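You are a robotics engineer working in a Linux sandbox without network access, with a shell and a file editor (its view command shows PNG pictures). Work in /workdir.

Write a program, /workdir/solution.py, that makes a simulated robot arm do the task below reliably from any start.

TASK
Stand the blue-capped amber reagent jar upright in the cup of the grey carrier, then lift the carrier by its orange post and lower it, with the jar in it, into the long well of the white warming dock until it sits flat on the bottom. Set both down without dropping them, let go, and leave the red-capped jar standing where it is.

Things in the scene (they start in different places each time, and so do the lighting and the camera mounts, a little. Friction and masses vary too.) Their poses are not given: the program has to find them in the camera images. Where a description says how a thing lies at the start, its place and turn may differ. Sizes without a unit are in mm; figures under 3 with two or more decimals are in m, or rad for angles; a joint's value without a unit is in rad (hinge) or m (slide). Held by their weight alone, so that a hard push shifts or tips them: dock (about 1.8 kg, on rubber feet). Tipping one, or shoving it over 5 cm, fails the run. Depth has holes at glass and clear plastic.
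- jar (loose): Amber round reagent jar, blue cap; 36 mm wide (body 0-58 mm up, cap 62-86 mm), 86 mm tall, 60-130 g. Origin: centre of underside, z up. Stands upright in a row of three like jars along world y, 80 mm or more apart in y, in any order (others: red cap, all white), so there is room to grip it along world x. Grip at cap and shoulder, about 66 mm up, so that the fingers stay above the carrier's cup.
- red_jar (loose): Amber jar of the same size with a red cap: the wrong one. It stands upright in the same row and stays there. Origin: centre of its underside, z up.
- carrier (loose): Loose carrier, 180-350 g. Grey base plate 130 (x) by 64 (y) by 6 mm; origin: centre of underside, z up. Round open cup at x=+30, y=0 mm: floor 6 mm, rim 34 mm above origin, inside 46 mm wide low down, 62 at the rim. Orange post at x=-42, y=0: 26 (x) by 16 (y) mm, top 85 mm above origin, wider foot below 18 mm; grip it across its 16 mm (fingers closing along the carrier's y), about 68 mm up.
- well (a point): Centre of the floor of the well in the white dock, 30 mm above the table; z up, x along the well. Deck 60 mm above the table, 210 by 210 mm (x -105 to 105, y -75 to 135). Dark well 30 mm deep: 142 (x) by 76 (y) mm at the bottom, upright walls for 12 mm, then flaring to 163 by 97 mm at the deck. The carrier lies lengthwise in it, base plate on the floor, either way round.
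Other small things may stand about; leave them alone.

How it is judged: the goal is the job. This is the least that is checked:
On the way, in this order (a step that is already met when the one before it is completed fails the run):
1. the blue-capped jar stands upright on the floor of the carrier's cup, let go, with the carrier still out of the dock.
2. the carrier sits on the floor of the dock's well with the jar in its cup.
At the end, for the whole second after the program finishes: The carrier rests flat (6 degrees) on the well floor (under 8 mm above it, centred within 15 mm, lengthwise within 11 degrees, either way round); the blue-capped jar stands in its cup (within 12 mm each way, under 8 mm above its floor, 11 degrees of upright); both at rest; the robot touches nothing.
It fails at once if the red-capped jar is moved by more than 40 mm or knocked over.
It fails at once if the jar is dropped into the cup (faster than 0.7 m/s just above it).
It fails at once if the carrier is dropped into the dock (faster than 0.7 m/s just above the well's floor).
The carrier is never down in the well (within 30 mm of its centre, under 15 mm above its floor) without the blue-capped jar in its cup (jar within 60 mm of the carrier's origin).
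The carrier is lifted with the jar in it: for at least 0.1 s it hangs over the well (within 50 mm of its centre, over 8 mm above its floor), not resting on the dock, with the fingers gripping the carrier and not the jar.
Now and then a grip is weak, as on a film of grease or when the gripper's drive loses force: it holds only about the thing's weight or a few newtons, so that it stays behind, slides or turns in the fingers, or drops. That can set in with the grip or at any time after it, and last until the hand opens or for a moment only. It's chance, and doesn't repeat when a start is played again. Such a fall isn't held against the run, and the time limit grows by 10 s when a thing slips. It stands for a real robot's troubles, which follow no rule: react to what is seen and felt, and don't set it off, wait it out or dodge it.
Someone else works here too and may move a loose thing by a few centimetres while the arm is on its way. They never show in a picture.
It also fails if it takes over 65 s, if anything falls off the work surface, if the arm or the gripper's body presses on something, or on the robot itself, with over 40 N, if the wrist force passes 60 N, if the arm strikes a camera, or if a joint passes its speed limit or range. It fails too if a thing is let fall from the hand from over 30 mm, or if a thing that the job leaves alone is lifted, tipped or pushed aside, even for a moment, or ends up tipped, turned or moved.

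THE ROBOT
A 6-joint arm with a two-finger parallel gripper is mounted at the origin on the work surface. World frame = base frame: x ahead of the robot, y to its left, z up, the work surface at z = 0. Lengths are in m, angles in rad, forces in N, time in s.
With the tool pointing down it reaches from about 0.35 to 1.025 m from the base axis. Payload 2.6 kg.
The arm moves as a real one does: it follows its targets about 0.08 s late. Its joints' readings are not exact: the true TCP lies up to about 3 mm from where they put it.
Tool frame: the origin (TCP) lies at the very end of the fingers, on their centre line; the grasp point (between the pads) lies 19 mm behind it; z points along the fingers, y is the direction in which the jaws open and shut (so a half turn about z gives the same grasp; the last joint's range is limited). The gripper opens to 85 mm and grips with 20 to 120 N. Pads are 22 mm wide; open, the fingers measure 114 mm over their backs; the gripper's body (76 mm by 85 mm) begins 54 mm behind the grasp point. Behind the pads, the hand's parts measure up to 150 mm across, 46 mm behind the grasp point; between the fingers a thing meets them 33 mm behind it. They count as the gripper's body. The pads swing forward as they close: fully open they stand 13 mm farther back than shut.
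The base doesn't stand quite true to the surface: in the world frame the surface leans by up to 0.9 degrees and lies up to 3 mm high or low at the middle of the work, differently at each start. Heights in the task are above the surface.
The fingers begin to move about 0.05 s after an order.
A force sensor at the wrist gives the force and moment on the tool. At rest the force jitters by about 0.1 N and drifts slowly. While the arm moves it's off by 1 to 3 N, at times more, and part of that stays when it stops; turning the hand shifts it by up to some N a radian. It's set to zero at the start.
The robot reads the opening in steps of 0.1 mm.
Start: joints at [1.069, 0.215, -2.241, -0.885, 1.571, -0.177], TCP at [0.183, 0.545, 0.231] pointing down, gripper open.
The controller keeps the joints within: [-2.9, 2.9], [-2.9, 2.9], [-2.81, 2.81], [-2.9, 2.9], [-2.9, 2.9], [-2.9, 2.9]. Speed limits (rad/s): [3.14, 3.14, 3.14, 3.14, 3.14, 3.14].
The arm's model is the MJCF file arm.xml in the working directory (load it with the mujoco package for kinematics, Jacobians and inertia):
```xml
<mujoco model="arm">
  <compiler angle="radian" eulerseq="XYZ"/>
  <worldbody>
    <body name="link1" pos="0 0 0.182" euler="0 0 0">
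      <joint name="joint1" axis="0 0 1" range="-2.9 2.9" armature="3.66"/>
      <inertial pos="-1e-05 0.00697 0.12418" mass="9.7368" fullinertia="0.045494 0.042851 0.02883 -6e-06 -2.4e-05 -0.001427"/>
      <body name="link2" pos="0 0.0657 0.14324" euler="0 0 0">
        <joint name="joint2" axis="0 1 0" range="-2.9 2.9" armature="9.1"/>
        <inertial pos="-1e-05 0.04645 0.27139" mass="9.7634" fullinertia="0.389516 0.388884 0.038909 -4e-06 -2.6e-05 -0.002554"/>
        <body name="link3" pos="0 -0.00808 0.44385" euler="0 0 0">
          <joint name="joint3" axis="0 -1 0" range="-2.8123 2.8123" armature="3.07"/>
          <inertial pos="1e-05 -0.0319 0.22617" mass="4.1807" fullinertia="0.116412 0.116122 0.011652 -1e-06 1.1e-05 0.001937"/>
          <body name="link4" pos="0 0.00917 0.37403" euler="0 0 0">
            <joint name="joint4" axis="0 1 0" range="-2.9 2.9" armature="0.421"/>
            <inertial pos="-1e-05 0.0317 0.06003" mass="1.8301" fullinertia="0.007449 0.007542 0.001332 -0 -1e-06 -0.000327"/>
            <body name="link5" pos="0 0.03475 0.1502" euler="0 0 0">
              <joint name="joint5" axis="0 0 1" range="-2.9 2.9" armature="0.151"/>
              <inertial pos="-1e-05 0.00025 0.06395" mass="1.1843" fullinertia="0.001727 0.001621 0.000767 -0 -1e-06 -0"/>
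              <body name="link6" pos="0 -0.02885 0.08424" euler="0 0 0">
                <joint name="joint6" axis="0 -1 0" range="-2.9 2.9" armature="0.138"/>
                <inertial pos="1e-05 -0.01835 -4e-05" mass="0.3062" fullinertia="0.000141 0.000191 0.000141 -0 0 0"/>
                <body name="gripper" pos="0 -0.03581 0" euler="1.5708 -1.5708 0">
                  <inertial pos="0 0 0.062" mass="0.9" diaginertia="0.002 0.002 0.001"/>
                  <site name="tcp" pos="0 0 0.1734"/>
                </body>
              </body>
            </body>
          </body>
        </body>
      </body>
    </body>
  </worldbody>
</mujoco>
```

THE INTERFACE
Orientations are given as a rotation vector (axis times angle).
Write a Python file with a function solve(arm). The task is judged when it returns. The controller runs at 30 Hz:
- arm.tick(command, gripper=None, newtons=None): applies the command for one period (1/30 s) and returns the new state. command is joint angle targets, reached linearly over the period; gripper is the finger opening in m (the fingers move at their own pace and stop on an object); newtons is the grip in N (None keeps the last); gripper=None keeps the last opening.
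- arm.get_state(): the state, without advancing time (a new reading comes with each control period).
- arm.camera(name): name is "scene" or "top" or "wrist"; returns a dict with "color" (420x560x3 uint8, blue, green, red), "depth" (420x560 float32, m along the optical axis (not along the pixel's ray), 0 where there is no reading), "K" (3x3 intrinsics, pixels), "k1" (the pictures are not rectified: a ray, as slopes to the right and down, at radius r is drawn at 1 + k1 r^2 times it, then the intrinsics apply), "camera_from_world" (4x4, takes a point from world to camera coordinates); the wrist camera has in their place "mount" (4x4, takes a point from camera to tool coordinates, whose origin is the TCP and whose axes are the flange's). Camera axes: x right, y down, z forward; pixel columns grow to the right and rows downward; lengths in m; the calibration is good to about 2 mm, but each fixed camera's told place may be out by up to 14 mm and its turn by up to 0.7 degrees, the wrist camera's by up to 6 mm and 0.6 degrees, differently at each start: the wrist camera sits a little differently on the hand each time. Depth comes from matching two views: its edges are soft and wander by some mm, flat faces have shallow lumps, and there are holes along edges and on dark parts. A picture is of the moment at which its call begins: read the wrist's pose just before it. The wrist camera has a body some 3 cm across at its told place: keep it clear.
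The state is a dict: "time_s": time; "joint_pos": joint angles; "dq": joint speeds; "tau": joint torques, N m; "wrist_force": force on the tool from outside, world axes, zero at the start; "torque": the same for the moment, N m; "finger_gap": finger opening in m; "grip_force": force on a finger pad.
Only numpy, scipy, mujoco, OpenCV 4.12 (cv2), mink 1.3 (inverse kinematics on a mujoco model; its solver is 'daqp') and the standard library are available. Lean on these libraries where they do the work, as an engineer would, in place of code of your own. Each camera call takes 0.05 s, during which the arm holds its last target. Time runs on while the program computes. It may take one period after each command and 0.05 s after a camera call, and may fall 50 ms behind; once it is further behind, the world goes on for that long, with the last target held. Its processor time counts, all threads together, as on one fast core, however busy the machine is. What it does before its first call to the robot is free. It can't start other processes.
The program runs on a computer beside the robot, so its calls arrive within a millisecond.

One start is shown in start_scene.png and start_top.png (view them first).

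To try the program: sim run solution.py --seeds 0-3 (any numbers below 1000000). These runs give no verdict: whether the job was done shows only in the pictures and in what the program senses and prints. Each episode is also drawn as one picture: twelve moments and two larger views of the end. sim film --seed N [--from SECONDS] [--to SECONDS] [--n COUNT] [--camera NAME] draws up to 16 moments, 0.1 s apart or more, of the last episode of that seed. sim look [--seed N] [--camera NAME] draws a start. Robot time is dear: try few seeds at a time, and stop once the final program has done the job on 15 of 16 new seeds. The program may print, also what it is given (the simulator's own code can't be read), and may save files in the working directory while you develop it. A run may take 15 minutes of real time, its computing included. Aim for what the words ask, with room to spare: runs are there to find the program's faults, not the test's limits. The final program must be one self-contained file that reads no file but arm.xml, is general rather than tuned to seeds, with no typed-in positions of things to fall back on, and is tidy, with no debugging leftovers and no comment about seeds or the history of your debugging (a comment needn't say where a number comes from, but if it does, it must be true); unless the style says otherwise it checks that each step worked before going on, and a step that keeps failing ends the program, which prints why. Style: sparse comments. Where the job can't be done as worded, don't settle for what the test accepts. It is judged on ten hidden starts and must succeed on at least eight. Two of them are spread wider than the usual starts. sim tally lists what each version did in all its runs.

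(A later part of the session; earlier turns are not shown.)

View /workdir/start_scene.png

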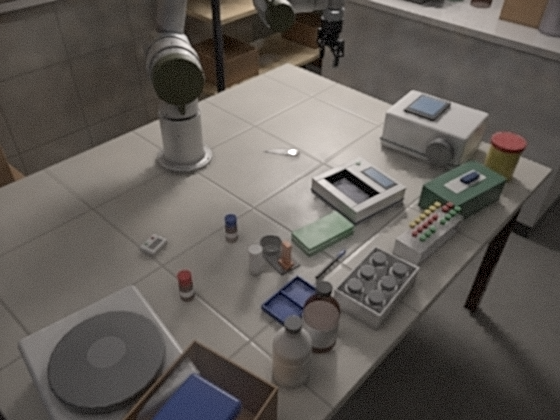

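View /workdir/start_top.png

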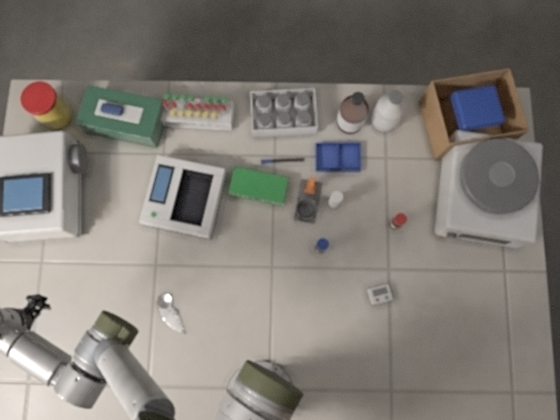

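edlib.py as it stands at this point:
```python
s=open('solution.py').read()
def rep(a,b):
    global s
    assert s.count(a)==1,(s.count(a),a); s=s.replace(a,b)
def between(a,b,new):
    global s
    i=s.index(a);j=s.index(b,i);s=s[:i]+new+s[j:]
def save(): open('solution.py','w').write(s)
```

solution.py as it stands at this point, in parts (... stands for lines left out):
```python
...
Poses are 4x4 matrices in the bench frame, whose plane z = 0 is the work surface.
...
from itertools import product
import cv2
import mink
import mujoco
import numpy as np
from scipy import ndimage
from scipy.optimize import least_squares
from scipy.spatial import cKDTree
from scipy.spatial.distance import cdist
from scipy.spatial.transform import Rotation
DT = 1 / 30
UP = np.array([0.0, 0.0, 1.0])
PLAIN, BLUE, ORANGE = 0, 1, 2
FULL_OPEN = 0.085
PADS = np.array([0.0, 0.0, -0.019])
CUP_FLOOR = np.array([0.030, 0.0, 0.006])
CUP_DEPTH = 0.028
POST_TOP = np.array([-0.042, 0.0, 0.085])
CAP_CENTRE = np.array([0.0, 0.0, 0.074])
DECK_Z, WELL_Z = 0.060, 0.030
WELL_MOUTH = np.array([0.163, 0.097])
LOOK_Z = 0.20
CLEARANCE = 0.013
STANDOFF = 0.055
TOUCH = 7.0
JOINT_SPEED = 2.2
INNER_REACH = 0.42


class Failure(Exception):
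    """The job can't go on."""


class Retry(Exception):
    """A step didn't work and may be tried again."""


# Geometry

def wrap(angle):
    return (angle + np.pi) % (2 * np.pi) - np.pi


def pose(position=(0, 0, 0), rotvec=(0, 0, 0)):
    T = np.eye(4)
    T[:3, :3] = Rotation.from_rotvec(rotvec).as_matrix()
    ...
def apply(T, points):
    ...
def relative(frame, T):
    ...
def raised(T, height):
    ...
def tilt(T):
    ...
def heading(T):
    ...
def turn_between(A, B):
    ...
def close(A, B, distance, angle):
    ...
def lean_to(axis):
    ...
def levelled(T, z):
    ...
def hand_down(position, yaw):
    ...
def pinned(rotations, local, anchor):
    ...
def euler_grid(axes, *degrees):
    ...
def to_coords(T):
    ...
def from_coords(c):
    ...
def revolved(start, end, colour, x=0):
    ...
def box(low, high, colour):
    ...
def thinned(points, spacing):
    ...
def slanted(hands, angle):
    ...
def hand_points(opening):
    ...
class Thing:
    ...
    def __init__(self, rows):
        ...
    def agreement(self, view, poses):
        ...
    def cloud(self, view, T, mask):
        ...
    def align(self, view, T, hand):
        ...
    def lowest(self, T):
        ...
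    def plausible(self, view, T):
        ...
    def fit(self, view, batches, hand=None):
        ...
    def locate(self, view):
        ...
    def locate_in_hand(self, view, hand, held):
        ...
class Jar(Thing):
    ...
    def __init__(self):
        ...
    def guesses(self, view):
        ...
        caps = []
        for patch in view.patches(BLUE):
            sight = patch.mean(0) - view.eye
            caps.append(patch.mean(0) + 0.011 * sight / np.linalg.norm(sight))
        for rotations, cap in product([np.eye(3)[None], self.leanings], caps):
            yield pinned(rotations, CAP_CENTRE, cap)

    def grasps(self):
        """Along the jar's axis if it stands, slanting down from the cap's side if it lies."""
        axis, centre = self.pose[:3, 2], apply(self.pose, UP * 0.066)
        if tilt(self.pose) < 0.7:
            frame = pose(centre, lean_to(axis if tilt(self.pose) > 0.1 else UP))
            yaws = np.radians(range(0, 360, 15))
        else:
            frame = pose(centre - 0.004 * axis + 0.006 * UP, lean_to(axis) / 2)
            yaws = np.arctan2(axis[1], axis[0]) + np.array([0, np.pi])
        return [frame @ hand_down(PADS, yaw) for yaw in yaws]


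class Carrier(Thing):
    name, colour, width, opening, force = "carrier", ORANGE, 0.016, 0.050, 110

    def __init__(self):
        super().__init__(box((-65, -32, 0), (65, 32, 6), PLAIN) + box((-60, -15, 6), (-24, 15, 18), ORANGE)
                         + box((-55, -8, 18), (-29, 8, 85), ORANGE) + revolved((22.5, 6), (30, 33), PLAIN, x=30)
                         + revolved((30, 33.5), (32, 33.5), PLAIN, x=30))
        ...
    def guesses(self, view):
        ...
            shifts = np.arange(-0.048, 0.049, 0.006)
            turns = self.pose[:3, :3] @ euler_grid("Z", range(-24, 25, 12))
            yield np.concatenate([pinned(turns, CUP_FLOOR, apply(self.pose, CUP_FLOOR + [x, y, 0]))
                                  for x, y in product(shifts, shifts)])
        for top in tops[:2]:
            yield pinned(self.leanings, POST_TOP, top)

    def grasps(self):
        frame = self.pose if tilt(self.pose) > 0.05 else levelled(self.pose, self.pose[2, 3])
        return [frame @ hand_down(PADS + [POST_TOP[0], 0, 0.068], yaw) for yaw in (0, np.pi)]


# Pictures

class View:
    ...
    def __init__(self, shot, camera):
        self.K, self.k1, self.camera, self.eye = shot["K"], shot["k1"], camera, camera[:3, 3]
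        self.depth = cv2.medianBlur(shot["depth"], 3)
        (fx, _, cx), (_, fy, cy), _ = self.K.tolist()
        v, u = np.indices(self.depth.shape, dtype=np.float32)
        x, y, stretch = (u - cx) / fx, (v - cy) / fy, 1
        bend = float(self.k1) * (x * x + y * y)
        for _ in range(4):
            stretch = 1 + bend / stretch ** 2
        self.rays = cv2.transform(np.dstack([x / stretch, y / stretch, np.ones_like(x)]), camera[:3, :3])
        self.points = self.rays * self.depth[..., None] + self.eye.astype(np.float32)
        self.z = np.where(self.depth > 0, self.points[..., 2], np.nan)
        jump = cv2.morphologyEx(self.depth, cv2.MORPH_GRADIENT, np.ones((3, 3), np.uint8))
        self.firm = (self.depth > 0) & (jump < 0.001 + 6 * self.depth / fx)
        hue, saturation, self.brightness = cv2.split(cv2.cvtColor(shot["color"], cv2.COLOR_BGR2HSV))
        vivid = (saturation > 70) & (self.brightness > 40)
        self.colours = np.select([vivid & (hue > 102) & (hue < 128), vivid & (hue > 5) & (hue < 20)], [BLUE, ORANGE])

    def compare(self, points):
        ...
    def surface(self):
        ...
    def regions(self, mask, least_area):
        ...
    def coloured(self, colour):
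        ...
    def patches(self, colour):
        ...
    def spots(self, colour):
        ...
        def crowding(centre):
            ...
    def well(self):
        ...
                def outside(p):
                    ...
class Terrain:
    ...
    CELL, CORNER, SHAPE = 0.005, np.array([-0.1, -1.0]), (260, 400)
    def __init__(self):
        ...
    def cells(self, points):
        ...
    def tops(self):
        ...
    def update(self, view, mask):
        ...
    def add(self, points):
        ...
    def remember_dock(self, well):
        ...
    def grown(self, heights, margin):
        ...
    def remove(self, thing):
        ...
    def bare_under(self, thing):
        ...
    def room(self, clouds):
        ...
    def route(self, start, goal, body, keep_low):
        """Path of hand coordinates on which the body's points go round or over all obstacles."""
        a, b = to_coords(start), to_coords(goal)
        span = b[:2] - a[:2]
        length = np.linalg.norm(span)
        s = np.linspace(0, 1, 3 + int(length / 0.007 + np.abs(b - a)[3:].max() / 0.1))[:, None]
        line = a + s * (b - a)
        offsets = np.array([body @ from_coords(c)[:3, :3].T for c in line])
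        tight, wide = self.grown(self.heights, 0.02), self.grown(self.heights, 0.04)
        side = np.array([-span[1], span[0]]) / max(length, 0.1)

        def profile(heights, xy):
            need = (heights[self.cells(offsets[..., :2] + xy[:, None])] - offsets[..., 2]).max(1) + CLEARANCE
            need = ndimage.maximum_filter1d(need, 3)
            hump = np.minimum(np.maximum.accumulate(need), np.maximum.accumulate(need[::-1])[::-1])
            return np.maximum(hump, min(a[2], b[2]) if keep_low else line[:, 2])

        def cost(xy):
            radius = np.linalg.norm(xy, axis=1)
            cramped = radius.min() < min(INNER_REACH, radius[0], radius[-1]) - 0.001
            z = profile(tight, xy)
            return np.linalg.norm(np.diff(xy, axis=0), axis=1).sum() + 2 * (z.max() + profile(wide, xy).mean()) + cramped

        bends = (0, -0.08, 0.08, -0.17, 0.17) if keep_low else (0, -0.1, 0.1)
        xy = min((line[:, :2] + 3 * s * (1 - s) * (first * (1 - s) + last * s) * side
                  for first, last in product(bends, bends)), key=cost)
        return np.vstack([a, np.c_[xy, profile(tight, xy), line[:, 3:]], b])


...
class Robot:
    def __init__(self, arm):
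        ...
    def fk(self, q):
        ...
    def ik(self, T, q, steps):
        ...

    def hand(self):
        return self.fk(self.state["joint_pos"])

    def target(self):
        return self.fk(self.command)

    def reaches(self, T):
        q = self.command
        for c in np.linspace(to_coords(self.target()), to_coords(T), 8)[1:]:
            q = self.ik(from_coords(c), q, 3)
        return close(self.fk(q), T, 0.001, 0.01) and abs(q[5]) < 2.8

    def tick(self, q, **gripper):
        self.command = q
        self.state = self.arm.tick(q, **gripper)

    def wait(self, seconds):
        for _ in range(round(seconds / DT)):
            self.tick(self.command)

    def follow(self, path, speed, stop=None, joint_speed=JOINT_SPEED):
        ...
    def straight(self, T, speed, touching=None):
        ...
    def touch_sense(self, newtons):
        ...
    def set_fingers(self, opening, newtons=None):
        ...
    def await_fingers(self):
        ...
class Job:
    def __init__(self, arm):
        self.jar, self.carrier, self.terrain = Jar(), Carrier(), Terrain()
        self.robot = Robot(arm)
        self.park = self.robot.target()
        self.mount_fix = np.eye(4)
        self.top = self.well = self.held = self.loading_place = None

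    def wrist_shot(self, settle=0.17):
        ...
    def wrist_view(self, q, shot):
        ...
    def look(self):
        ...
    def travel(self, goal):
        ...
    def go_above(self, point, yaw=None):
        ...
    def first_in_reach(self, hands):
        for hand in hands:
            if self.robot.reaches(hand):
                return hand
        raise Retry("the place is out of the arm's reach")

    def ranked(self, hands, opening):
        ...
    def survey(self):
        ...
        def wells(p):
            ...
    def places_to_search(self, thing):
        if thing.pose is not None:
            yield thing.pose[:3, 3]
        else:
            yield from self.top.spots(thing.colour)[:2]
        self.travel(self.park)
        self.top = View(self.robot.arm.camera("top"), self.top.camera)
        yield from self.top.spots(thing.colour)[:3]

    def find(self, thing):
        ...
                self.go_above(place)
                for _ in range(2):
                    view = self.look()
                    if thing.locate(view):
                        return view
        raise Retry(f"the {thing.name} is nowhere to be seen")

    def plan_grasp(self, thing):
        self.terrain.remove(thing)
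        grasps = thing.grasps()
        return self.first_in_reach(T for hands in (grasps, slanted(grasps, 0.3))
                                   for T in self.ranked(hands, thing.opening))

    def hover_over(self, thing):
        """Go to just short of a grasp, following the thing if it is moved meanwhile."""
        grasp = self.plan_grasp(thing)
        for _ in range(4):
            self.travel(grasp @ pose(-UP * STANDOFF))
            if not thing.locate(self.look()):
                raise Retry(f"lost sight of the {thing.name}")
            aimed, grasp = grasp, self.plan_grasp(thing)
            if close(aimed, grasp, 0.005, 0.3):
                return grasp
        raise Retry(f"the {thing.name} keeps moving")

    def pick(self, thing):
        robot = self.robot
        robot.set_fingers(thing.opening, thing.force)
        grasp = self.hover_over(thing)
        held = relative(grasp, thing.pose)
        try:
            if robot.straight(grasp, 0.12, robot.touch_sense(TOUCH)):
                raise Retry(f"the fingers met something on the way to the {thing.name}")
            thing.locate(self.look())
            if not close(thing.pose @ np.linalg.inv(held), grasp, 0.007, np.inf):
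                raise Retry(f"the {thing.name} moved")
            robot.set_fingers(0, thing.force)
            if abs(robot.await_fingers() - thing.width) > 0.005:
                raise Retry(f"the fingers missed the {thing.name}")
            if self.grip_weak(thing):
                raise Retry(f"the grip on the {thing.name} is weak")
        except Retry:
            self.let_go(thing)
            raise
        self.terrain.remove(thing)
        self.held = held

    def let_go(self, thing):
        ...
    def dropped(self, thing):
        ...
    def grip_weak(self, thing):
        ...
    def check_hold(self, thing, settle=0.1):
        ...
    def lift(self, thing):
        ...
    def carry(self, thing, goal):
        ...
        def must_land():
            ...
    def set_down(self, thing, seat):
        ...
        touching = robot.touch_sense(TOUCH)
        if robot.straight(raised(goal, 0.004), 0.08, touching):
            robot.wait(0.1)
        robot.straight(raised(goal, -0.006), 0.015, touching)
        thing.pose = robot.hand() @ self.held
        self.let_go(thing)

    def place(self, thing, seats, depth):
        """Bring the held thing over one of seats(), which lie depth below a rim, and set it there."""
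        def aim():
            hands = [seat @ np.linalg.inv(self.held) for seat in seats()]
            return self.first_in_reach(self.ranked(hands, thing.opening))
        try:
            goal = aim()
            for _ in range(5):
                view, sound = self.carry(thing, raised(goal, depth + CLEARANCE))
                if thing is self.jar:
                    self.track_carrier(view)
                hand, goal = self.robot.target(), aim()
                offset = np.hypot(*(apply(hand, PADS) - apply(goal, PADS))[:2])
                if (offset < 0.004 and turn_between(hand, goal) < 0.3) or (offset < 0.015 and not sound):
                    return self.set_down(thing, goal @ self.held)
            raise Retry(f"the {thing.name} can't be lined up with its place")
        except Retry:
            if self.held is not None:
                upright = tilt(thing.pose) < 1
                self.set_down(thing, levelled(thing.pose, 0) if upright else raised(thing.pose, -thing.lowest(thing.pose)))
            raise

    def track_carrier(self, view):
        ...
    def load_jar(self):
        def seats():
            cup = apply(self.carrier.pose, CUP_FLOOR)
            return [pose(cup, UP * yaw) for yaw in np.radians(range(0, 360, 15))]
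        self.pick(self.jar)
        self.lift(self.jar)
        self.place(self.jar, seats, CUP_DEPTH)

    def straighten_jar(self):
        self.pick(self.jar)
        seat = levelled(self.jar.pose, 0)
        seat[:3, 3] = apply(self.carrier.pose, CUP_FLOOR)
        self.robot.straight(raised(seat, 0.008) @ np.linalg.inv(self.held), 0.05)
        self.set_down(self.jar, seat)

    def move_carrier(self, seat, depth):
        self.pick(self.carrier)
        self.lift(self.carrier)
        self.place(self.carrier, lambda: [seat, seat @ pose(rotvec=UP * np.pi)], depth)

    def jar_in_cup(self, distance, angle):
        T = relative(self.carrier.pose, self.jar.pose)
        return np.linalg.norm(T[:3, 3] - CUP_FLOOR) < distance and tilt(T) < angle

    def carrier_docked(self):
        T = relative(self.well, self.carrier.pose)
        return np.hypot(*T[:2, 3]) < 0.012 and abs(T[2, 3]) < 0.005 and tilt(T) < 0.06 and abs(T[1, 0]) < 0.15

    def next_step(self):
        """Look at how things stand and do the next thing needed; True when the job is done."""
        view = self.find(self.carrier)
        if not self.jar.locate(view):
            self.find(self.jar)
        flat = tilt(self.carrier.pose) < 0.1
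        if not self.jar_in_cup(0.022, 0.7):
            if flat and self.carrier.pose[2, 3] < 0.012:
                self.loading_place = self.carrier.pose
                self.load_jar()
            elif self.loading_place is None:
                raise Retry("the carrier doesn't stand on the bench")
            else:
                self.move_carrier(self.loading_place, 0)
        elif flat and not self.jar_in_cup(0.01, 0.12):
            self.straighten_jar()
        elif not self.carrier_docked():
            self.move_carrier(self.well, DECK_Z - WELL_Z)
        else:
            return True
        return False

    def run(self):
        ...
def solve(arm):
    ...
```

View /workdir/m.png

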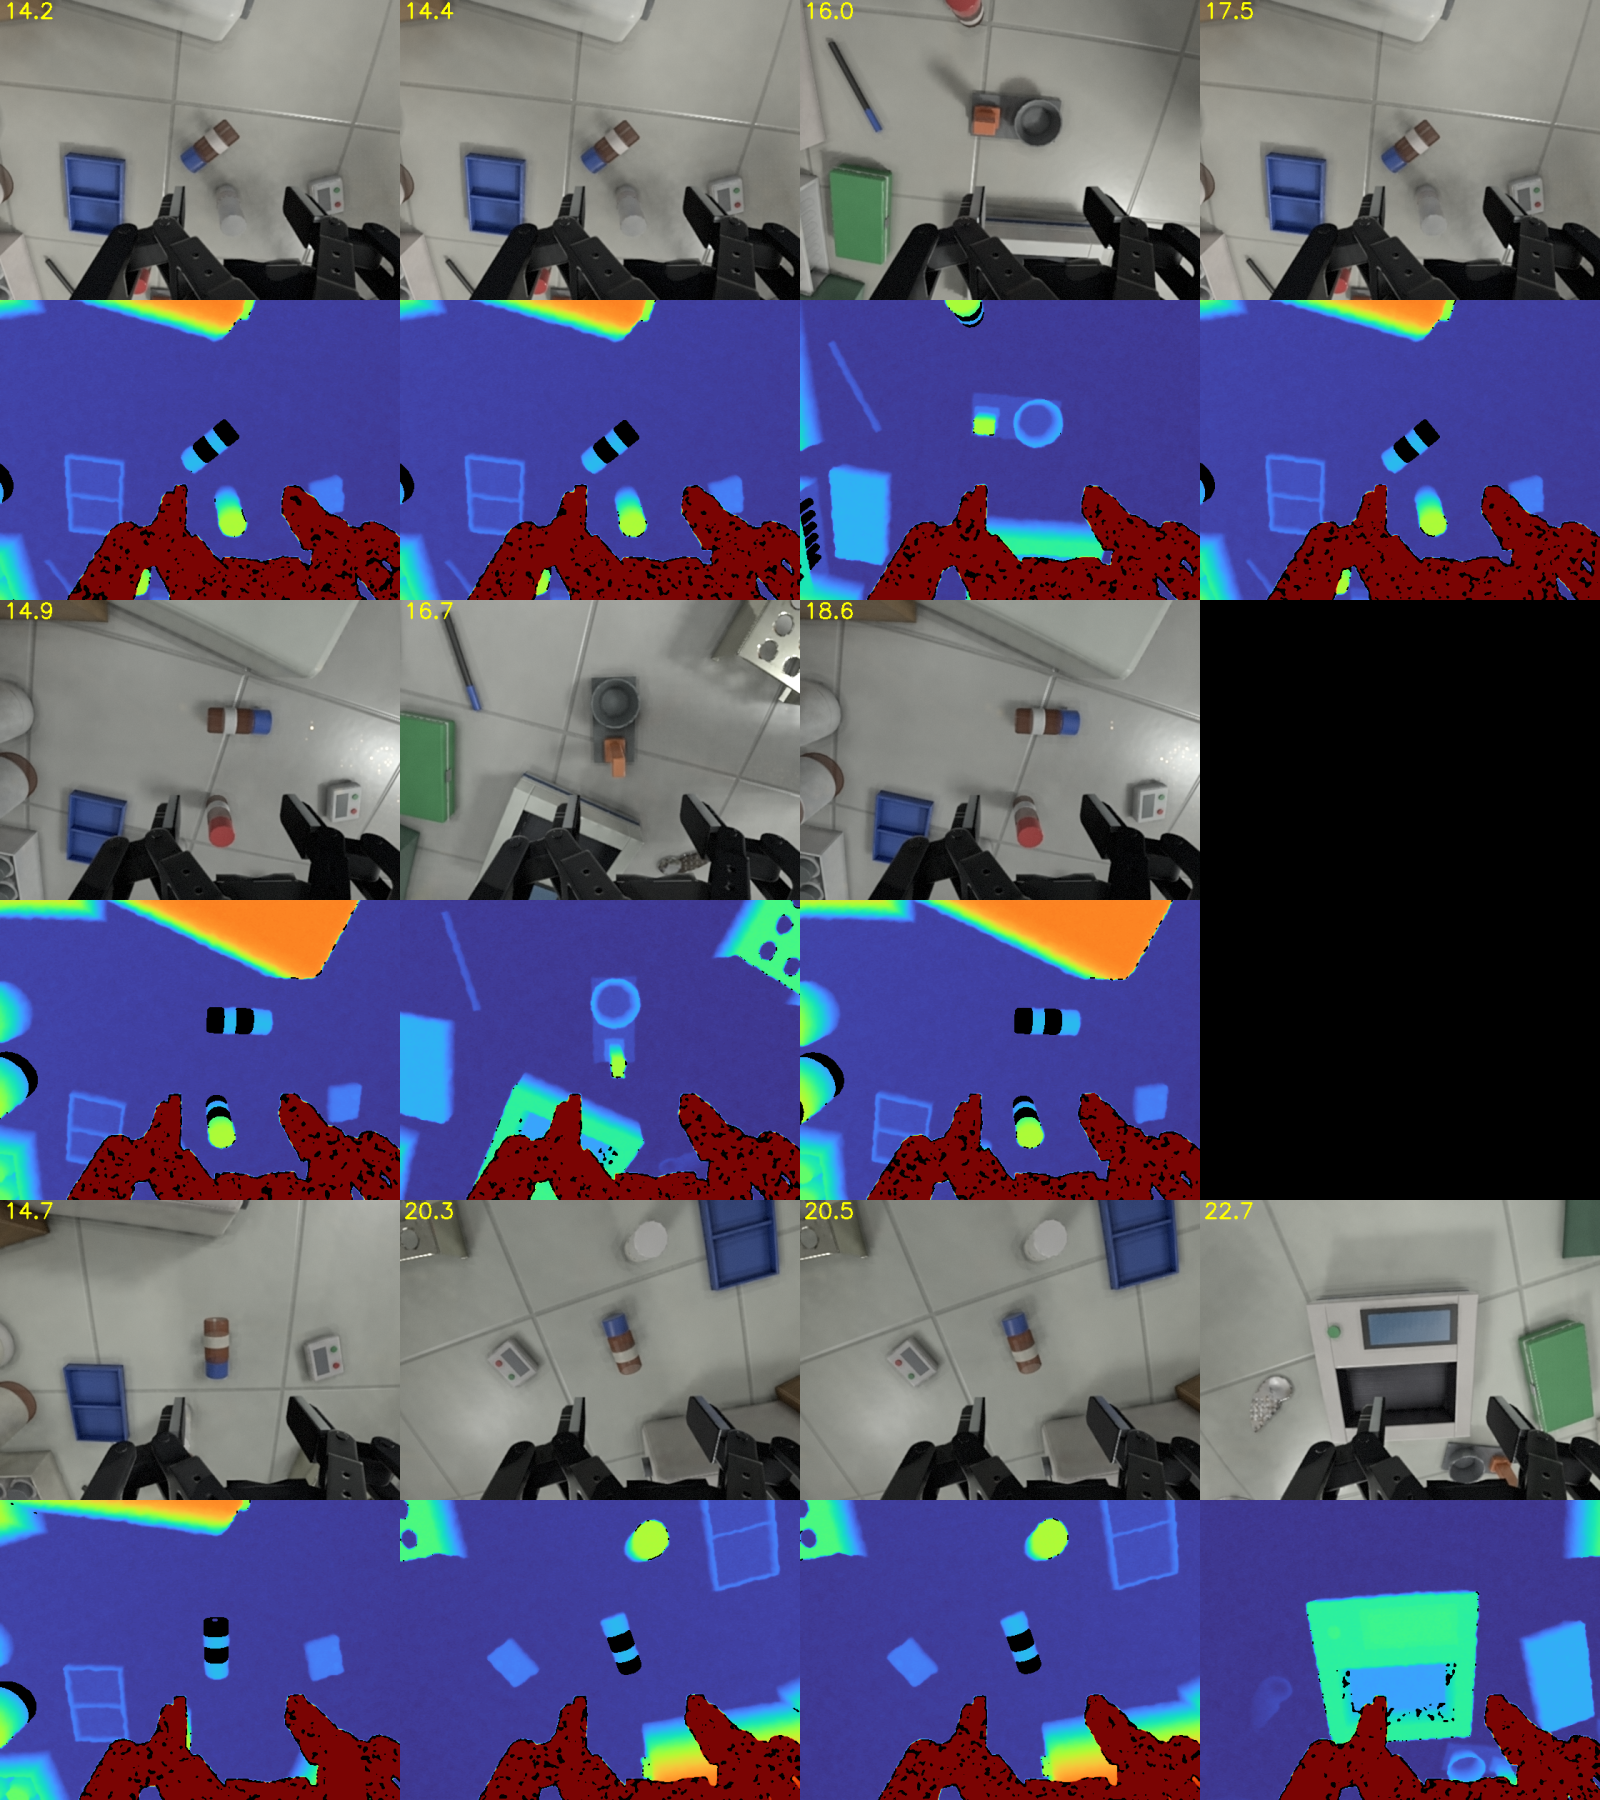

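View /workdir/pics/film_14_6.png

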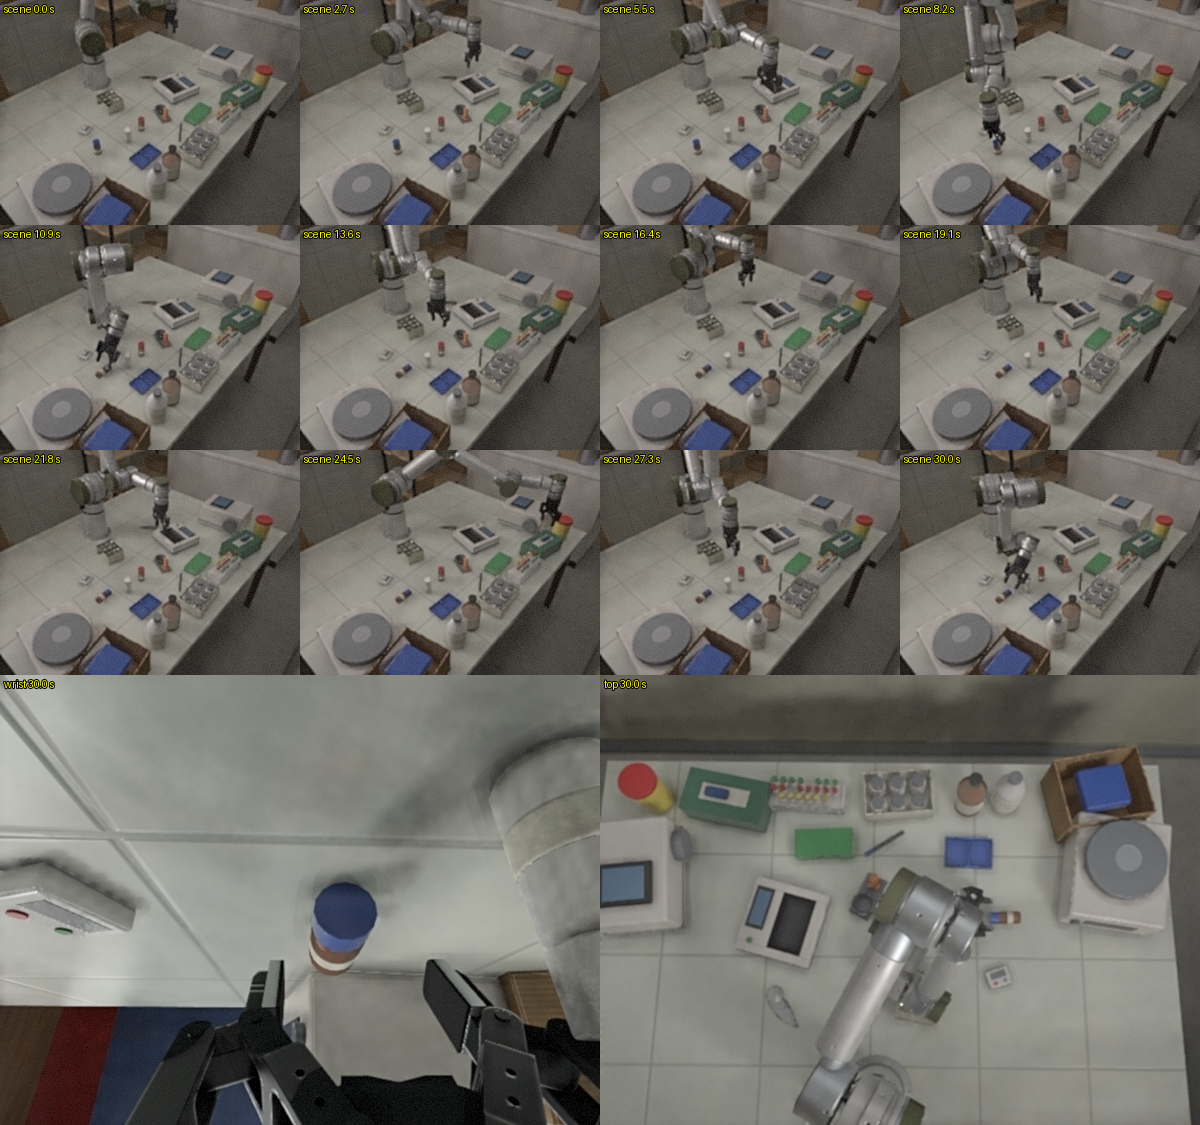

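```bash
cd /workdir; cat > t2.py <<'E'
from solution import *
import pickle,sys
np.set_printoptions(precision=3,suppress=True,linewidth=160)
jar=Jar()
for f,t in [(17101280,14.2),(17101949,14.7),(17101949,20.3),(17101039,14.9)]:
    d=pickle.load(open(f'data/run_{f}.pkl','rb'));w=min(d['views'],key=lambda v:abs(v['t']-t));w['shot']['depth']=w['shot']['depth'].astype('f4')
    v=View(w['shot'],w['camera']);jar.pose=None;print(f,[(len(p),p.mean(0)) for p in v.patches(BLUE)])
    for G in jar.guesses(v):
        h,m=jar.agreement(v,G)
        for i in np.argsort(m-h)[:2]:
            T=jar.align(v,G[i],None);print('  ',G[i][:3,2],round(h[i]),round(m[i]),'->',T[:3,2],T[:3,3],np.ravel(jar.agreement(v,T[None])),jar.plausible(v,T),round(jar.lowest(T),3))
    L=apply(np.linalg.inv(T),jar.cloud(v,T,v.z>.02));b=apply(np.linalg.inv(T),jar.cloud(v,T,v.coloured(BLUE)));o=apply(np.linalg.inv(T),jar.cloud(v,T,v.coloured(PLAIN)));print(np.percentile(b[:,2],[1,99]),np.percentile(o[np.hypot(o[:,0],o[:,1])<.022][:,2],[1,20,80,99]))
E
python t2.py
```

```text
17101280 [(657, array([ 0.494, -0.347,  0.034], dtype=float32))]
   [0. 0. 1.] 34 18 -> [-0.026  0.021  0.999] [ 0.492 -0.346 -0.049] [36.068 12.932] False -0.05
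   [ 0.129 -0.224  0.966] 39 12 -> [ 0.165 -0.137  0.977] [ 0.483 -0.332 -0.048] [33.241 19.759] False -0.052
   [-0.183 -0.183  0.966] 37 11 -> [-0.031 -0.013  0.999] [ 0.492 -0.345 -0.05 ] [33.287 11.713] False -0.05
[0.075 0.087] [0.085 0.085 0.086 0.086]
17101949 [(595, array([ 0.48 , -0.326,  0.034], dtype=float32))]
   [0. 0. 1.] 35 21 -> [-0.023  0.012  1.   ] [ 0.482 -0.323 -0.049] [34.893 23.107] False -0.05
   [ 0.067 -0.25   0.966] 37 15 -> [ 0.034 -0.004  0.999] [ 0.478 -0.322 -0.049] [30.483 22.517] False -0.05
   [ 0.129 -0.224  0.966] 34 17 -> [0.122 0.003 0.993] [ 0.473 -0.323 -0.049] [33.05 19.95] False -0.051
[0.077 0.087] [0.079 0.079 0.079 0.08 ]
17101949 [(739, array([ 0.479, -0.325,  0.034], dtype=float32))]
   [0. 0. 1.] 37 8 -> [-0.06   0.003  0.998] [ 0.483 -0.33  -0.05 ] [34.016  6.984] False -0.051
   [-0.259  0.     0.966] 40 7 -> [-0.27   0.024  0.963] [ 0.497 -0.329 -0.047] [36.251 11.749] False -0.052
   [-0.25  -0.067  0.966] 39 6 -> [-0.264  0.02   0.964] [ 0.496 -0.329 -0.048] [35.25  9.75] False -0.052
[0.075 0.087] [0.082 0.082 0.086 0.087]
17101039 [(805, array([ 0.475, -0.45 ,  0.034], dtype=float32))]
   [0. 0. 1.] 38 14 -> [-0.006  0.038  0.999] [ 0.474 -0.449 -0.049] [38.147 13.853] False -0.05
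   [-0.837 -0.224  0.5  ] 43 16 -> [-0.97  -0.24   0.023] [ 0.549 -0.43   0.019] [90.695  7.305] True 0.001
   [0.25  0.067 0.966] 38 11 -> [0.014 0.085 0.996] [ 0.475 -0.453 -0.049] [36.031 10.969] False -0.051
[0.075 0.088] [0.074 0.074 0.074 0.074]
```

```bash
cd /workdir; cat > ed3.py <<'E'
from edlib import *
between("        caps = []","class Carrier",'''        caps = [patch.mean(0) for patch in view.patches(BLUE)]
        for rotations, cap in product([np.eye(3)[None], self.leanings], caps):
            sight = (cap - view.eye) / np.linalg.norm(cap - view.eye)
            poses = np.concatenate([pinned(rotations, CAP_CENTRE, cap + depth * sight) for depth in (0.011, 0.015)])
            if poses[:, 2, 3].max() > -0.012:
                yield poses[poses[:, 2, 3] > -0.012]

    def grasps(self, T):
        """Along the jar's axis if it stands, slanting down from the cap's side if it lies."""
        axis = T[:3, 2]
        if tilt(T) > LYING:
            frame = pose(apply(T, UP * 0.062) + 0.006 * UP, lean_to(axis) / 2)
            yaws = np.arctan2(axis[1], axis[0]) + np.array([0, np.pi])
        else:
            frame = pose(apply(T, UP * 0.066), lean_to(axis if tilt(T) > 0.1 else UP))
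            yaws = np.radians(range(0, 360, 15))
        return [frame @ hand_down(PADS, yaw) for yaw in yaws]

    def cross_grasps(self, T):
        """Straight down over the middle of a lying jar."""
        tcp = apply(T, UP * 0.04) + PADS + 0.006 * UP
        return [hand_down(tcp, np.arctan2(T[1, 2], T[0, 2]) + turn) for turn in (0, np.pi)]


''')
rep("""    def grasps(self):
        frame = self.pose if tilt(self.pose) > 0.05 else levelled(self.pose, self.pose[2, 3])
""","""    def grasps(self, T):
        frame = T if tilt(T) > 0.05 else levelled(T, T[2, 3])
""")
rep("INNER_REACH = 0.42\n","INNER_REACH = 0.42\nLOWEST_WRIST = 0.165\nLYING = 0.8\n")
rep('''class Retry(Exception):
    """A step didn't work and may be tried again."""
''','''class Retry(Exception):
    """A step didn't work and may be tried again."""


class NoAccess(Retry):
    """The hand can't get to a place."""
''')
between("        def cost(xy)","        return np.vstack([a,",'''        def curve(first, last):
            xy = line[:, :2] + 3 * s * (1 - s) * (first * (1 - s) + last * s) * side
            radius = np.linalg.norm(xy, axis=1)
            return xy * np.maximum(1, min(INNER_REACH, radius[0], radius[-1]) / radius)[:, None]

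        def cost(xy):
            height = profile(tight, xy).max() + profile(wide, xy).mean()
            return np.linalg.norm(np.diff(xy, axis=0), axis=1).sum() + 2 * height

        bends = (0, -0.08, 0.08, -0.17, 0.17) if keep_low else (0, -0.1, 0.1)
        xy = min((curve(*pair) for pair in product(bends, bends)), key=cost)
''')
between("    def reaches(self","    def tick(",'''    def reaches(self, T):
        """Whether the hand can take a pose, with the forearm well clear of the bench."""
        q = self.command
        for c in np.linspace(to_coords(self.target()), to_coords(T), 8)[1:]:
            q = self.ik(from_coords(c), q, 3)
        reached = close(self.fk(q), T, 0.001, 0.01) and abs(q[5]) < 2.8
        return reached and min(self.config.data.body(name).xpos[2] for name in ("link4", "link5")) > LOWEST_WRIST

''')
rep('''raise Retry("the place is out of the arm's reach")''','''raise NoAccess("the hand has no room or no reach where it is needed")''')
rep("""        yield from self.top.spots(thing.colour)[:3]
""","""        spots = self.top.spots(thing.colour)
        yield from [p for p in spots if thing.pose is None or np.linalg.norm(p - thing.pose[:3, 3]) < 0.45][:3]
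""")
between("    def plan_grasp(self","        for _ in range(4):",'''    def plan_grasp(self, thing, grasps):
        self.terrain.remove(thing)
        hands = grasps(thing.pose)
        return self.first_in_reach(T for choice in (hands, slanted(hands, 0.3))
                                   for T in self.ranked(choice, thing.opening))

    def hover_over(self, thing, grasps):
        """Go to just short of a grasp, following the thing if it is moved meanwhile."""
        grasp = self.plan_grasp(thing, grasps)
''')
rep("grasp, self.plan_grasp(thing)","grasp, self.plan_grasp(thing, grasps)")
rep("def pick(self, thing):","def pick(self, thing, grasps=None):")
rep("self.hover_over(thing)","self.hover_over(thing, grasps or thing.grasps)")
rep("upright = tilt(thing.pose) < 1\n","upright = thing is self.carrier or tilt(thing.pose) < LYING\n")
rep("""        self.pick(self.jar)
        self.lift(self.jar)
        self.place(self.jar, seats, CUP_DEPTH)
""",'''        try:
            self.pick(self.jar)
        except NoAccess:
            if tilt(self.jar.pose) < LYING:
                raise
            return self.turn_lying_jar()
        self.lift(self.jar)
        self.place(self.jar, seats, CUP_DEPTH)

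    def turn_lying_jar(self):
        """Lay a fallen jar on free bench with its cap away from the base, where it can be gripped to be stood up."""
        jar = self.jar
        self.terrain.remove(jar)
        here, shifts = apply(jar.pose, UP * 0.04)[:2], np.arange(-0.18, 0.181, 0.03)
        places = [p for p in here + list(product(shifts, shifts)) if INNER_REACH < np.linalg.norm(p) < 0.65]
        beds = [pose([x, y, 0.018], lean_to([x, y, 0])) for x, y in places]
        outline = np.vstack([jar.outline, apply(relative(beds[0], jar.grasps(beds[0])[1]), hand_points(jar.opening))])
        room = self.terrain.room([apply(bed, outline[::3]) for bed in beds])
        bed = beds[np.argmax(np.minimum(room, 0.035) - 0.05 * np.linalg.norm(places - here, axis=1))]
        self.pick(jar, jar.cross_grasps)
        self.lift(jar)
        turn = Rotation.from_rotvec(UP * (np.arctan2(bed[1, 2], bed[0, 2]) - np.arctan2(jar.pose[1, 2], jar.pose[0, 2])))
        level = Rotation.align_vectors([bed[:3, 2]], [turn.apply(jar.pose[:3, 2])])[0]
        bed[:3, :3] = (level * turn).as_matrix() @ jar.pose[:3, :3]
        self.place(jar, lambda: [bed], 0)
''')
rep("""                if thing is self.jar:
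                    self.track_carrier(view)
""","""                if watch:
                    watch(view)
""")
rep("def place(self, thing, seats, depth):","def place(self, thing, seats, depth, watch=None):")
rep("self.place(self.jar, seats, CUP_DEPTH)","self.place(self.jar, seats, CUP_DEPTH, self.track_carrier)")
rep("""        self.pick(self.carrier)
""","""        self.carrier_known = False
        self.pick(self.carrier)
""")
rep("""self.loading_place = None
""","""self.loading_place = None
        self.carrier_known = False
""")
rep("""        view = self.find(self.carrier)
        if not self.jar.locate(view):
            self.find(self.jar)
""","""        jar_alone = self.carrier_known and not self.jar_in_cup(0.12, np.inf)
        if jar_alone or not self.jar.locate(self.find(self.carrier)):
            self.find(self.jar)
        self.carrier_known = True
""")
save()
E
python ed3.py; python t2.py | grep -- '->'; cat solution.py harness.py stage_jar.py > dev_jar.py; sim run dev_jar.py --seeds 5-7
```

```text
   [0.707 0.707 0.   ] 77 29 -> [0.693 0.72  0.03 ] [ 0.443 -0.395  0.019] [81.379 16.621] True 0.001
   [0.683 0.683 0.259] 40 21 -> [0.693 0.72  0.03 ] [ 0.442 -0.396  0.019] [86.105 13.895] True 0.001
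   [0. 1. 0.] 71 45 -> [-0.031  0.999  0.034] [ 0.482 -0.394  0.019] [84.407 24.593] True 0.001
   [0.    0.966 0.259] 40 29 -> [-0.029  0.999  0.035] [ 0.482 -0.395  0.019] [85.942 21.058] True 0.001
   [0. 1. 0.] 85 16 -> [-0.032  0.999  0.029] [ 0.481 -0.4    0.019] [93.364 11.636] True 0.001
   [0.    0.966 0.259] 53 38 -> [-0.032  0.999  0.029] [ 0.481 -0.401  0.019] [92.703 12.297] True 0.001
   [-0.966 -0.259  0.   ] 79 23 -> [-0.971 -0.239  0.022] [ 0.543 -0.431  0.019] [83.922 19.078] True 0.001
   [-0.933 -0.25   0.259] 49 14 -> [-0.971 -0.24   0.022] [ 0.544 -0.431  0.019] [88.511 11.489] True 0.001
seed 5: ran (50.66 s, 0.34 s of it while the program computed)
  peaks (forces smoothed over 0.04 s; joint_speed as a share of its limit): {'wrist_N': 10.83, 'joint_speed': 0.7}
  printed:
      5.2 fit carr [477.7 -22.5   0.7] [-178.3    0.1    0.1] [199.  13.]
      6.8 fit blue [ 467.  -408.1    2.2] [ 2.3 -1.2  0.5] [54.  0.]
      7.7 fit blue [ 465.9 -408.5    2.8] [ 2.8 -0.2  0.3] [66.  0.]
      8.6 fit blue [ 465.3 -408.1    3.1] [ 3.3 -0.   0.6] [92.  3.]
      9.5 fit blue [ 467.7 -409.8   18. ] [ 2.9 -0.4  0.8] [86.  2.]
          held [ -1.4   0.2 -46.7] [92.8 -0.2  1. ] gap 34.8 grip 60
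     11.1 let go [ 467.7 -409.8   18. ] [ 2.9 -0.4  0.8]
    STAGED topple [0.7 0.7 0. ]
     11.1 fix [-4.6 -3.5  0. ] [0.  0.  0.1] bench [-0.   0.1 -4.1] [0.  0.1 0.9] well [415.3 222.1  30. ] [1.7 0.  0. ]
     12.6 fit carr [477.7 -23.    0.6] [-178.     0.1   -0.1] [191.  15.]
     12.6 fit blue False False
     14.2 fit blue [ 442.6 -395.    18.8] [ 29.2  88.  -17. ] [80. 13.]
     15.4 fit blue [ 443.3 -395.8   19.9] [83.7 87.5 36.7] [79. 22.]
     16.3 fit blue [ 443.1 -395.6   20.2] [37.4 88.  -9.5] [54.  9.]
     17.2 fit blue [ 445.  -397.5   35.7] [79.8 87.9 32.8] [44.  2.]
          held [40.   0.  12.5] [-140.5   87.7   39.5] gap 34.1 grip 61
     19.0 let go [ 446.1 -398.8   20.3] [71.9 88.1 24.8]
    Trying again: the hand has no room or no reach where it is needed.
     20.0 fit blue [ 446.8 -398.9   18.8] [72.9 87.8 26.2] [88. 20.]
     21.1 fit blue [ 442.  -403.8   19.9] [39.3 88.1 -7.8] [89.  6.]
     21.9 fit blue [ 441.6 -403.6   19.9] [45.4 88.1 -1.4] [91.  6.]
     22.8 fit blue [ 441.6 -404.7   20.3] [ 34.3  88.1 -13. ] [91.  8.]
     23.6 fit blue [ 441.4 -405.1   34.7] [39.1 88.2 -7.7] [81. 11.]
          held [ 40.1  -0.  -30. ] [179.9  44.2  -0. ] gap 34.2 grip 61
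     25.1 fit blue [ 491.2 -269.    26.3] [45.4 56.2 -1.1] [80. 13.]
          held [ 40.2   0.  -30. ] [179.9  44.3  -0. ] gap 34.2 grip 61
     27.0 let go [ 491.7 -270.6   14.5] [45.  56.2 -1.5]
    Trying again: the way leads out of the arm's reach.
     27.9 fit blue [ 488.4 -275.2   17.7] [-33.8  74.1 -80.6] [79.  9.]
     28.9 fit blue [ 488.7 -275.6   19.3] [-35.1  74.  -82.4] [78.  7.]
     29.8 fit blue [ 488.8 -275.6   20. ] [-36.8  74.8 -84.2] [40.  6.]
     30.7 fit blue [ 490.5 -276.4   33.5] [-38.5  73.9 -86. ] [34.  2.]
          held [39.8 -0.  11.9] [ 93.8  74.1 -86.1] gap 34.1 grip 61
     32.5 let go [ 491.9 -277.5   20.2] [-38.5  73.6 -86. ]
    Trying again: the hand has no room or no reach where it is needed.
     33.5 fit blue [ 492.4 -277.9   18.2] [-35.2  73.9 -82.6] [82.  7.]
     34.6 fit blue [ 492.2 -277.8   19.4] [-34.2  76.2 -81.7] [75.  7.]
     35.5 fit blue [ 492.3 -278.    19.9] [-35.3  77.1 -82.9] [41.  6.]
     36.3 fit blue [ 493.2 -279.6   33.7] [-37.9  76.  -85.5] [35.  5.]
          held [41.1 -0.  12.1] [ 94.4  76.3 -85.5] gap 34.1 grip 61
     38.2 let go [ 494.5 -280.8   20.2] [-37.8  75.7 -85.4]
    Trying again: the hand has no room or no reach where it is needed.
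     39.1 fit blue [ 495.  -281.2   18.2] [-34.2  75.  -81.9] [78.  9.]
     40.2 fit blue [ 495.  -281.3   19.4] [-35.5  74.1 -83.1] [77.  5.]
     41.1 fit blue [ 495.8 -280.1   20.1] [41.5 88.6 -6.2] [36.  8.]
     42.0 fit blue [ 496.9 -282.1   34. ] [-39.7  73.9 -87.5] [33.  3.]
          held [39.7 -0.  12.3] [ 92.3  74.2 -87.6] gap 34.1 grip 61
     43.8 let go [ 497.9 -283.    20.4] [-39.7  73.7 -87.5]
    Trying again: the hand has no room or no reach where it is needed.
     44.7 fit blue [ 497.7 -282.8   17.9] [-35.   73.5 -81.8] [80.  9.]
     45.8 fit blue [ 498.2 -283.4   19.3] [-35.3  74.2 -82.7] [78.  6.]
     46.7 fit blue [ 498.4 -283.2   20. ] [ -1.5  87.9 -49.3] [42.  7.]
     47.6 fit blue [ 500.1 -284.3   34.3] [-40.1  74.  -87.8] [34.  2.]
          held [39.7 -0.  12.4] [ 92.2  74.3 -87.7] gap 34.1 grip 61
     49.4 let go [ 501.2 -285.3   20.5] [-40.1  73.7 -87.7]
    Gave up: the hand has no room or no reach where it is needed, five times over.
    END car/well [  54.9 -246.9  -29.4] [-179.7    0.1   -0.1] jar/car [-14.2 262.9  20.5] [137.4  73.7 -88.2]
    /workdir/data/run_17650142.pkl
seed 6: ran (47.73 s, 0.54 s of it while the program computed)
  peaks (forces smoothed over 0.04 s; joint_speed as a share of its limit): {'wrist_N': 10.24, 'joint_speed': 0.7}
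  printed:
      5.2 fit carr [540.2  36.2   0.6] [153.8   0.   -0.1] [196.  16.]
      6.9 fit blue [ 481.7 -395.1    1.8] [1.3 0.2 0.2] [54.  0.]
      7.8 fit blue [ 482.  -394.7    2.8] [ 1.8 -0.2  0.9] [65.  5.]
      8.7 fit blue [ 481.7 -395.2    3.2] [ 1.9 -0.2  0.4] [93.  3.]
      9.6 fit blue [ 482.9 -396.7   18. ] [ 1.8 -0.3  0.5] [94.  1.]
          held [ -0.3   0.2 -45.9] [91.8 -0.2  0.7] gap 35.4 grip 21
     11.7 let go [ 481.5 -395.    -3.1] [ 1.9 -0.2  0.4]
     12.5 fit blue [ 481.9 -396.     1.9] [ 2.5 -0.1  0. ] [54.  0.]
     13.4 fit blue [ 482.7 -396.1    2.8] [ 2.8 -0.3  0.4] [64.  6.]
     14.3 fit blue [ 482.1 -396.     3.2] [ 1.5 -0.4  0.5] [94.  4.]
     15.2 fit blue [ 483.8 -397.4   18.3] [ 2.7 -0.5  0.6] [93.  3.]
          held [ -0.7   0.4 -46. ] [92.7 -0.4  0.8] gap 34.7 grip 60
     16.9 let go [ 483.8 -397.4   18.3] [ 2.7 -0.5  0.6]
    STAGED topple [-0.1  1.   0. ]
     16.9 fix [-0.7 -3.7  0. ] [-0.   0.2 -0.2] bench [ 0.1 -0.1 10.7] [0.  0.7 0.3] well [448.2 244.2  30. ] [164.9   0.    0. ]
     18.5 fit carr [540.3  36.2   0.5] [153.8   0.   -0.3] [193.  20.]
     18.5 fit blue False False
     20.2 fit blue [ 482.3 -395.4   18.9] [106.   88.4  14.9] [88. 21.]
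     21.3 fit blue [ 481.9 -395.5   20.4] [141.   87.9  49.9] [84. 21.]
     22.2 fit blue [ 481.9 -395.5   20.9] [140.4  88.   49.1] [79. 18.]
     23.1 fit blue [ 483.8 -396.6   35.3] [149.4  88.4  58.2] [55.  8.]
          held [39.9  0.  12.4] [-124.1   88.1   55.9] gap 33.8 grip 62
     24.6 let go [ 482.2 -394.8   21.1] [146.9  88.1  55.8]
    Trying again: the hand has no room or no reach where it is needed.
     25.6 fit blue [ 483.3 -395.1   19. ] [ 29.5  86.8 -61.8] [89. 21.]
     26.7 fit blue [ 482.2 -395.2   20.4] [ 27.7  87.  -63.3] [87. 21.]
     27.6 fit blue [ 482.2 -395.2   21. ] [ 15.5  85.1 -75.6] [76. 16.]
     28.5 fit blue [ 484.1 -398.9   32.9] [ 38.4  86.4 -52.6] [60.  4.]
          held [42.  -0.   9.5] [132.7  86.3 -47.3] gap 33.6 grip 65
     30.3 let go [ 485.  -400.1   20.3] [ 33.7  86.3 -57.3]
    Trying again: the hand has no room or no reach where it is needed.
     31.2 fit blue [ 486.  -400.    18.8] [ 23.9  85.5 -67.2] [91. 17.]
     32.4 fit blue [ 485.1 -400.1   20.3] [ 26.5  86.6 -64.2] [84. 18.]
     33.3 fit blue [ 485.3 -400.1   20.8] [ 20.7  85.9 -70.4] [77. 12.]
     34.1 fit blue [ 487.3 -402.7   36. ] [ 16.6  86.5 -74.1] [57.  4.]
          held [41.2 -0.  12.7] [111.1  86.7 -68.8] gap 33.8 grip 62
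     35.6 let go [ 485.6 -400.9   21. ] [ 21.5  86.7 -69.2]
    Trying again: the hand has no room or no reach where it is needed.
     36.6 fit blue [ 486.6 -400.9   18.9] [ 18.3  84.9 -72.5] [85. 15.]
     37.8 fit blue [ 485.7 -400.9   20.4] [ 20.   85.8 -70.5] [86. 14.]
     38.6 fit blue [ 485.7 -400.9   20.9] [ 20.   86.  -70.7] [77. 14.]
     39.5 fit blue [ 487.9 -402.2   36.1] [ 12.8  85.7 -77.7] [54.  4.]
          held [40.   0.  12.7] [106.4  85.9 -73.6] gap 33.8 grip 62
     41.0 let go [ 486.1 -400.7   21.1] [ 16.5  85.9 -74. ]
    Trying again: the hand has no room or no reach where it is needed.
     42.0 fit blue [ 486.8 -400.6   18.5] [ 24.7  85.2 -66. ] [89. 15.]
     43.1 fit blue [ 486.3 -400.7   20.3] [ 23.   86.1 -67.5] [85. 17.]
     44.1 fit blue [ 486.2 -400.7   20.9] [ 35.   87.6 -55.7] [80. 11.]
     44.9 fit blue [ 488.3 -403.2   35.7] [ 16.3  86.  -74.3] [56.  4.]
          held [41.3 -0.  12.5] [109.9  86.1 -70. ] gap 33.8 grip 62
     46.4 let go [ 486.6 -401.4   20.9] [ 20.7  86.1 -69.9]
    Gave up: the hand has no room or no reach where it is needed, five times over.
    END car/well [-143.3  176.8  -29.5] [-11.1   0.   -0.3] jar/car [-145.2  416.2   22.4] [-135.7   86.4  -72.6]
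    /workdir/data/run_17655720.pkl
seed 7: ran (40.53 s, 0.31 s of it while the program computed)
  peaks (forces smoothed over 0.04 s; joint_speed as a share of its limit): {'wrist_N': 8.74, 'joint_speed': 0.7}
  printed:
      5.0 fit carr [440.1  53.2   0.3] [-75.9  -0.2  -0.2] [171.  23.]
      6.9 fit blue [ 536.6 -429.6    2.1] [1.7 0.4 0.1] [54.  0.]
      7.8 fit blue [ 536.8 -429.4    2.7] [0.9 0.4 0.4] [64.  3.]
      8.7 fit blue [ 537.1 -429.     2.9] [-0.7  0.1  0.8] [95.  3.]
      9.6 fit blue [ 538.2 -431.4   18.8] [0.9 0.3 0.4] [91.  1.]
          held [ -0.6  -0.4 -46. ] [75.9  0.5  0.6] gap 34.8 grip 60
     11.2 let go [ 538.2 -431.4   18.8] [0.9 0.3 0.4]
    STAGED topple [-1.  -0.3  0. ]
     11.2 fix [-0.7 -0.   0. ] [0.  0.4 0.1] bench [ 0.   0.  -0.8] [-0.  -0.3  0.9] well [465.7 262.6  30. ] [168.8   0.    0. ]
     13.0 fit carr [439.9  53.3   0.2] [-73.9  -0.1   0.1] [190.  24.]
     13.0 fit blue False False
     14.9 fit blue [ 543.9 -431.3   19.1] [-121.2   87.7   45. ] [82. 12.]
     16.5 fit blue [ 543.8 -430.9   19.6] [-128.4   87.8   38. ] [66. 19.]
     17.3 fit blue False False
     18.2 fit blue [ 545.4 -431.4   34.4] [-116.2   88.    50.2] [48.  7.]
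          held [41.3 -0.  24.8] [ -5.1  74.1 175.1] gap 33.9 grip 62
     20.0 let go [ 545.9 -432.7   20.1] [-111.3   87.8   55.1]
    Trying again: the hand has no room or no reach where it is needed.
     21.0 fit blue [ 545.7 -432.1   18.8] [-131.9   87.6   34.7] [90.  8.]
     22.1 fit blue [ 545.8 -432.3   19.6] [-110.3   87.    56. ] [70. 16.]
     23.0 fit blue [ 545.9 -432.4   19.9] [-116.3   87.5   50.2] [58. 17.]
     23.9 fit blue [ 547.4 -432.6   34. ] [-106.2   87.    60.1] [52.  3.]
          held [41.4  0.  24.6] [ -9.2  74.2 171.1] gap 33.9 grip 62
     25.7 let go [ 547.8 -433.8   19.9] [-103.5   86.8   62.8]
    Trying again: the hand has no room or no reach where it is needed.
     26.7 fit blue [ 547.7 -433.3   19. ] [-111.7   87.1   55. ] [95.  3.]
     27.8 fit blue [ 547.7 -433.4   19.5] [-125.8   87.7   40.7] [74. 15.]
     28.7 fit blue [ 547.8 -433.7   19.8] [-124.3   87.7   42.3] [60. 16.]
     29.6 fit blue [ 546.8 -434.4   34.1] [-116.7   87.8   49.7] [48.  6.]
          held [38.9  0.  24.1] [ -5.5  74.2 174.7] gap 33.9 grip 62
     31.4 let go [ 547.3 -435.6   20. ] [-112.2   87.7   54.2]
    Trying again: the hand has no room or no reach where it is needed.
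     32.3 fit blue [ 547.1 -434.9   19. ] [-106.5   86.5   60.1] [91.  5.]
     33.5 fit blue [ 547.3 -435.5   19.6] [-108.7   86.9   57.9] [69. 14.]
     34.3 fit blue [ 547.3 -435.5   19.9] [-101.5   86.1   65.2] [58. 15.]
     35.2 fit blue [ 547.7 -436.1   34.2] [-103.1   86.9   63.6] [47.  7.]
          held [40.1 -0.  24.5] [ -9.5  74.  170.9] gap 33.9 grip 62
     37.0 let go [ 548.2 -437.4   20.1] [-100.4   86.8   66.3]
    Trying again: the hand has no room or no reach where it is needed.
     38.0 fit blue [ 547.9 -436.4   18.6] [-119.    86.7   47.7] [91.  6.]
     39.1 fit blue [ 548.1 -436.9   19.7] [-100.8   86.2   65.6] [72. 13.]
    Gave up: the hand has no room or no reach where it is needed, five times over.
    END car/well [-15.5 210.3 -29.8] [117.3  -0.1   0.1] jar/car [501.  -31.7  18.7] [-29.5  86.2  62.9]
    /workdir/data/run_17635952.pkl
seed 5 drawn, picture: /workdir/pics/film_17_5.png
seed 6 drawn, picture: /workdir/pics/film_17_6.png
seed 7 drawn, picture: /workdir/pics/film_17_7.png
3 run
```

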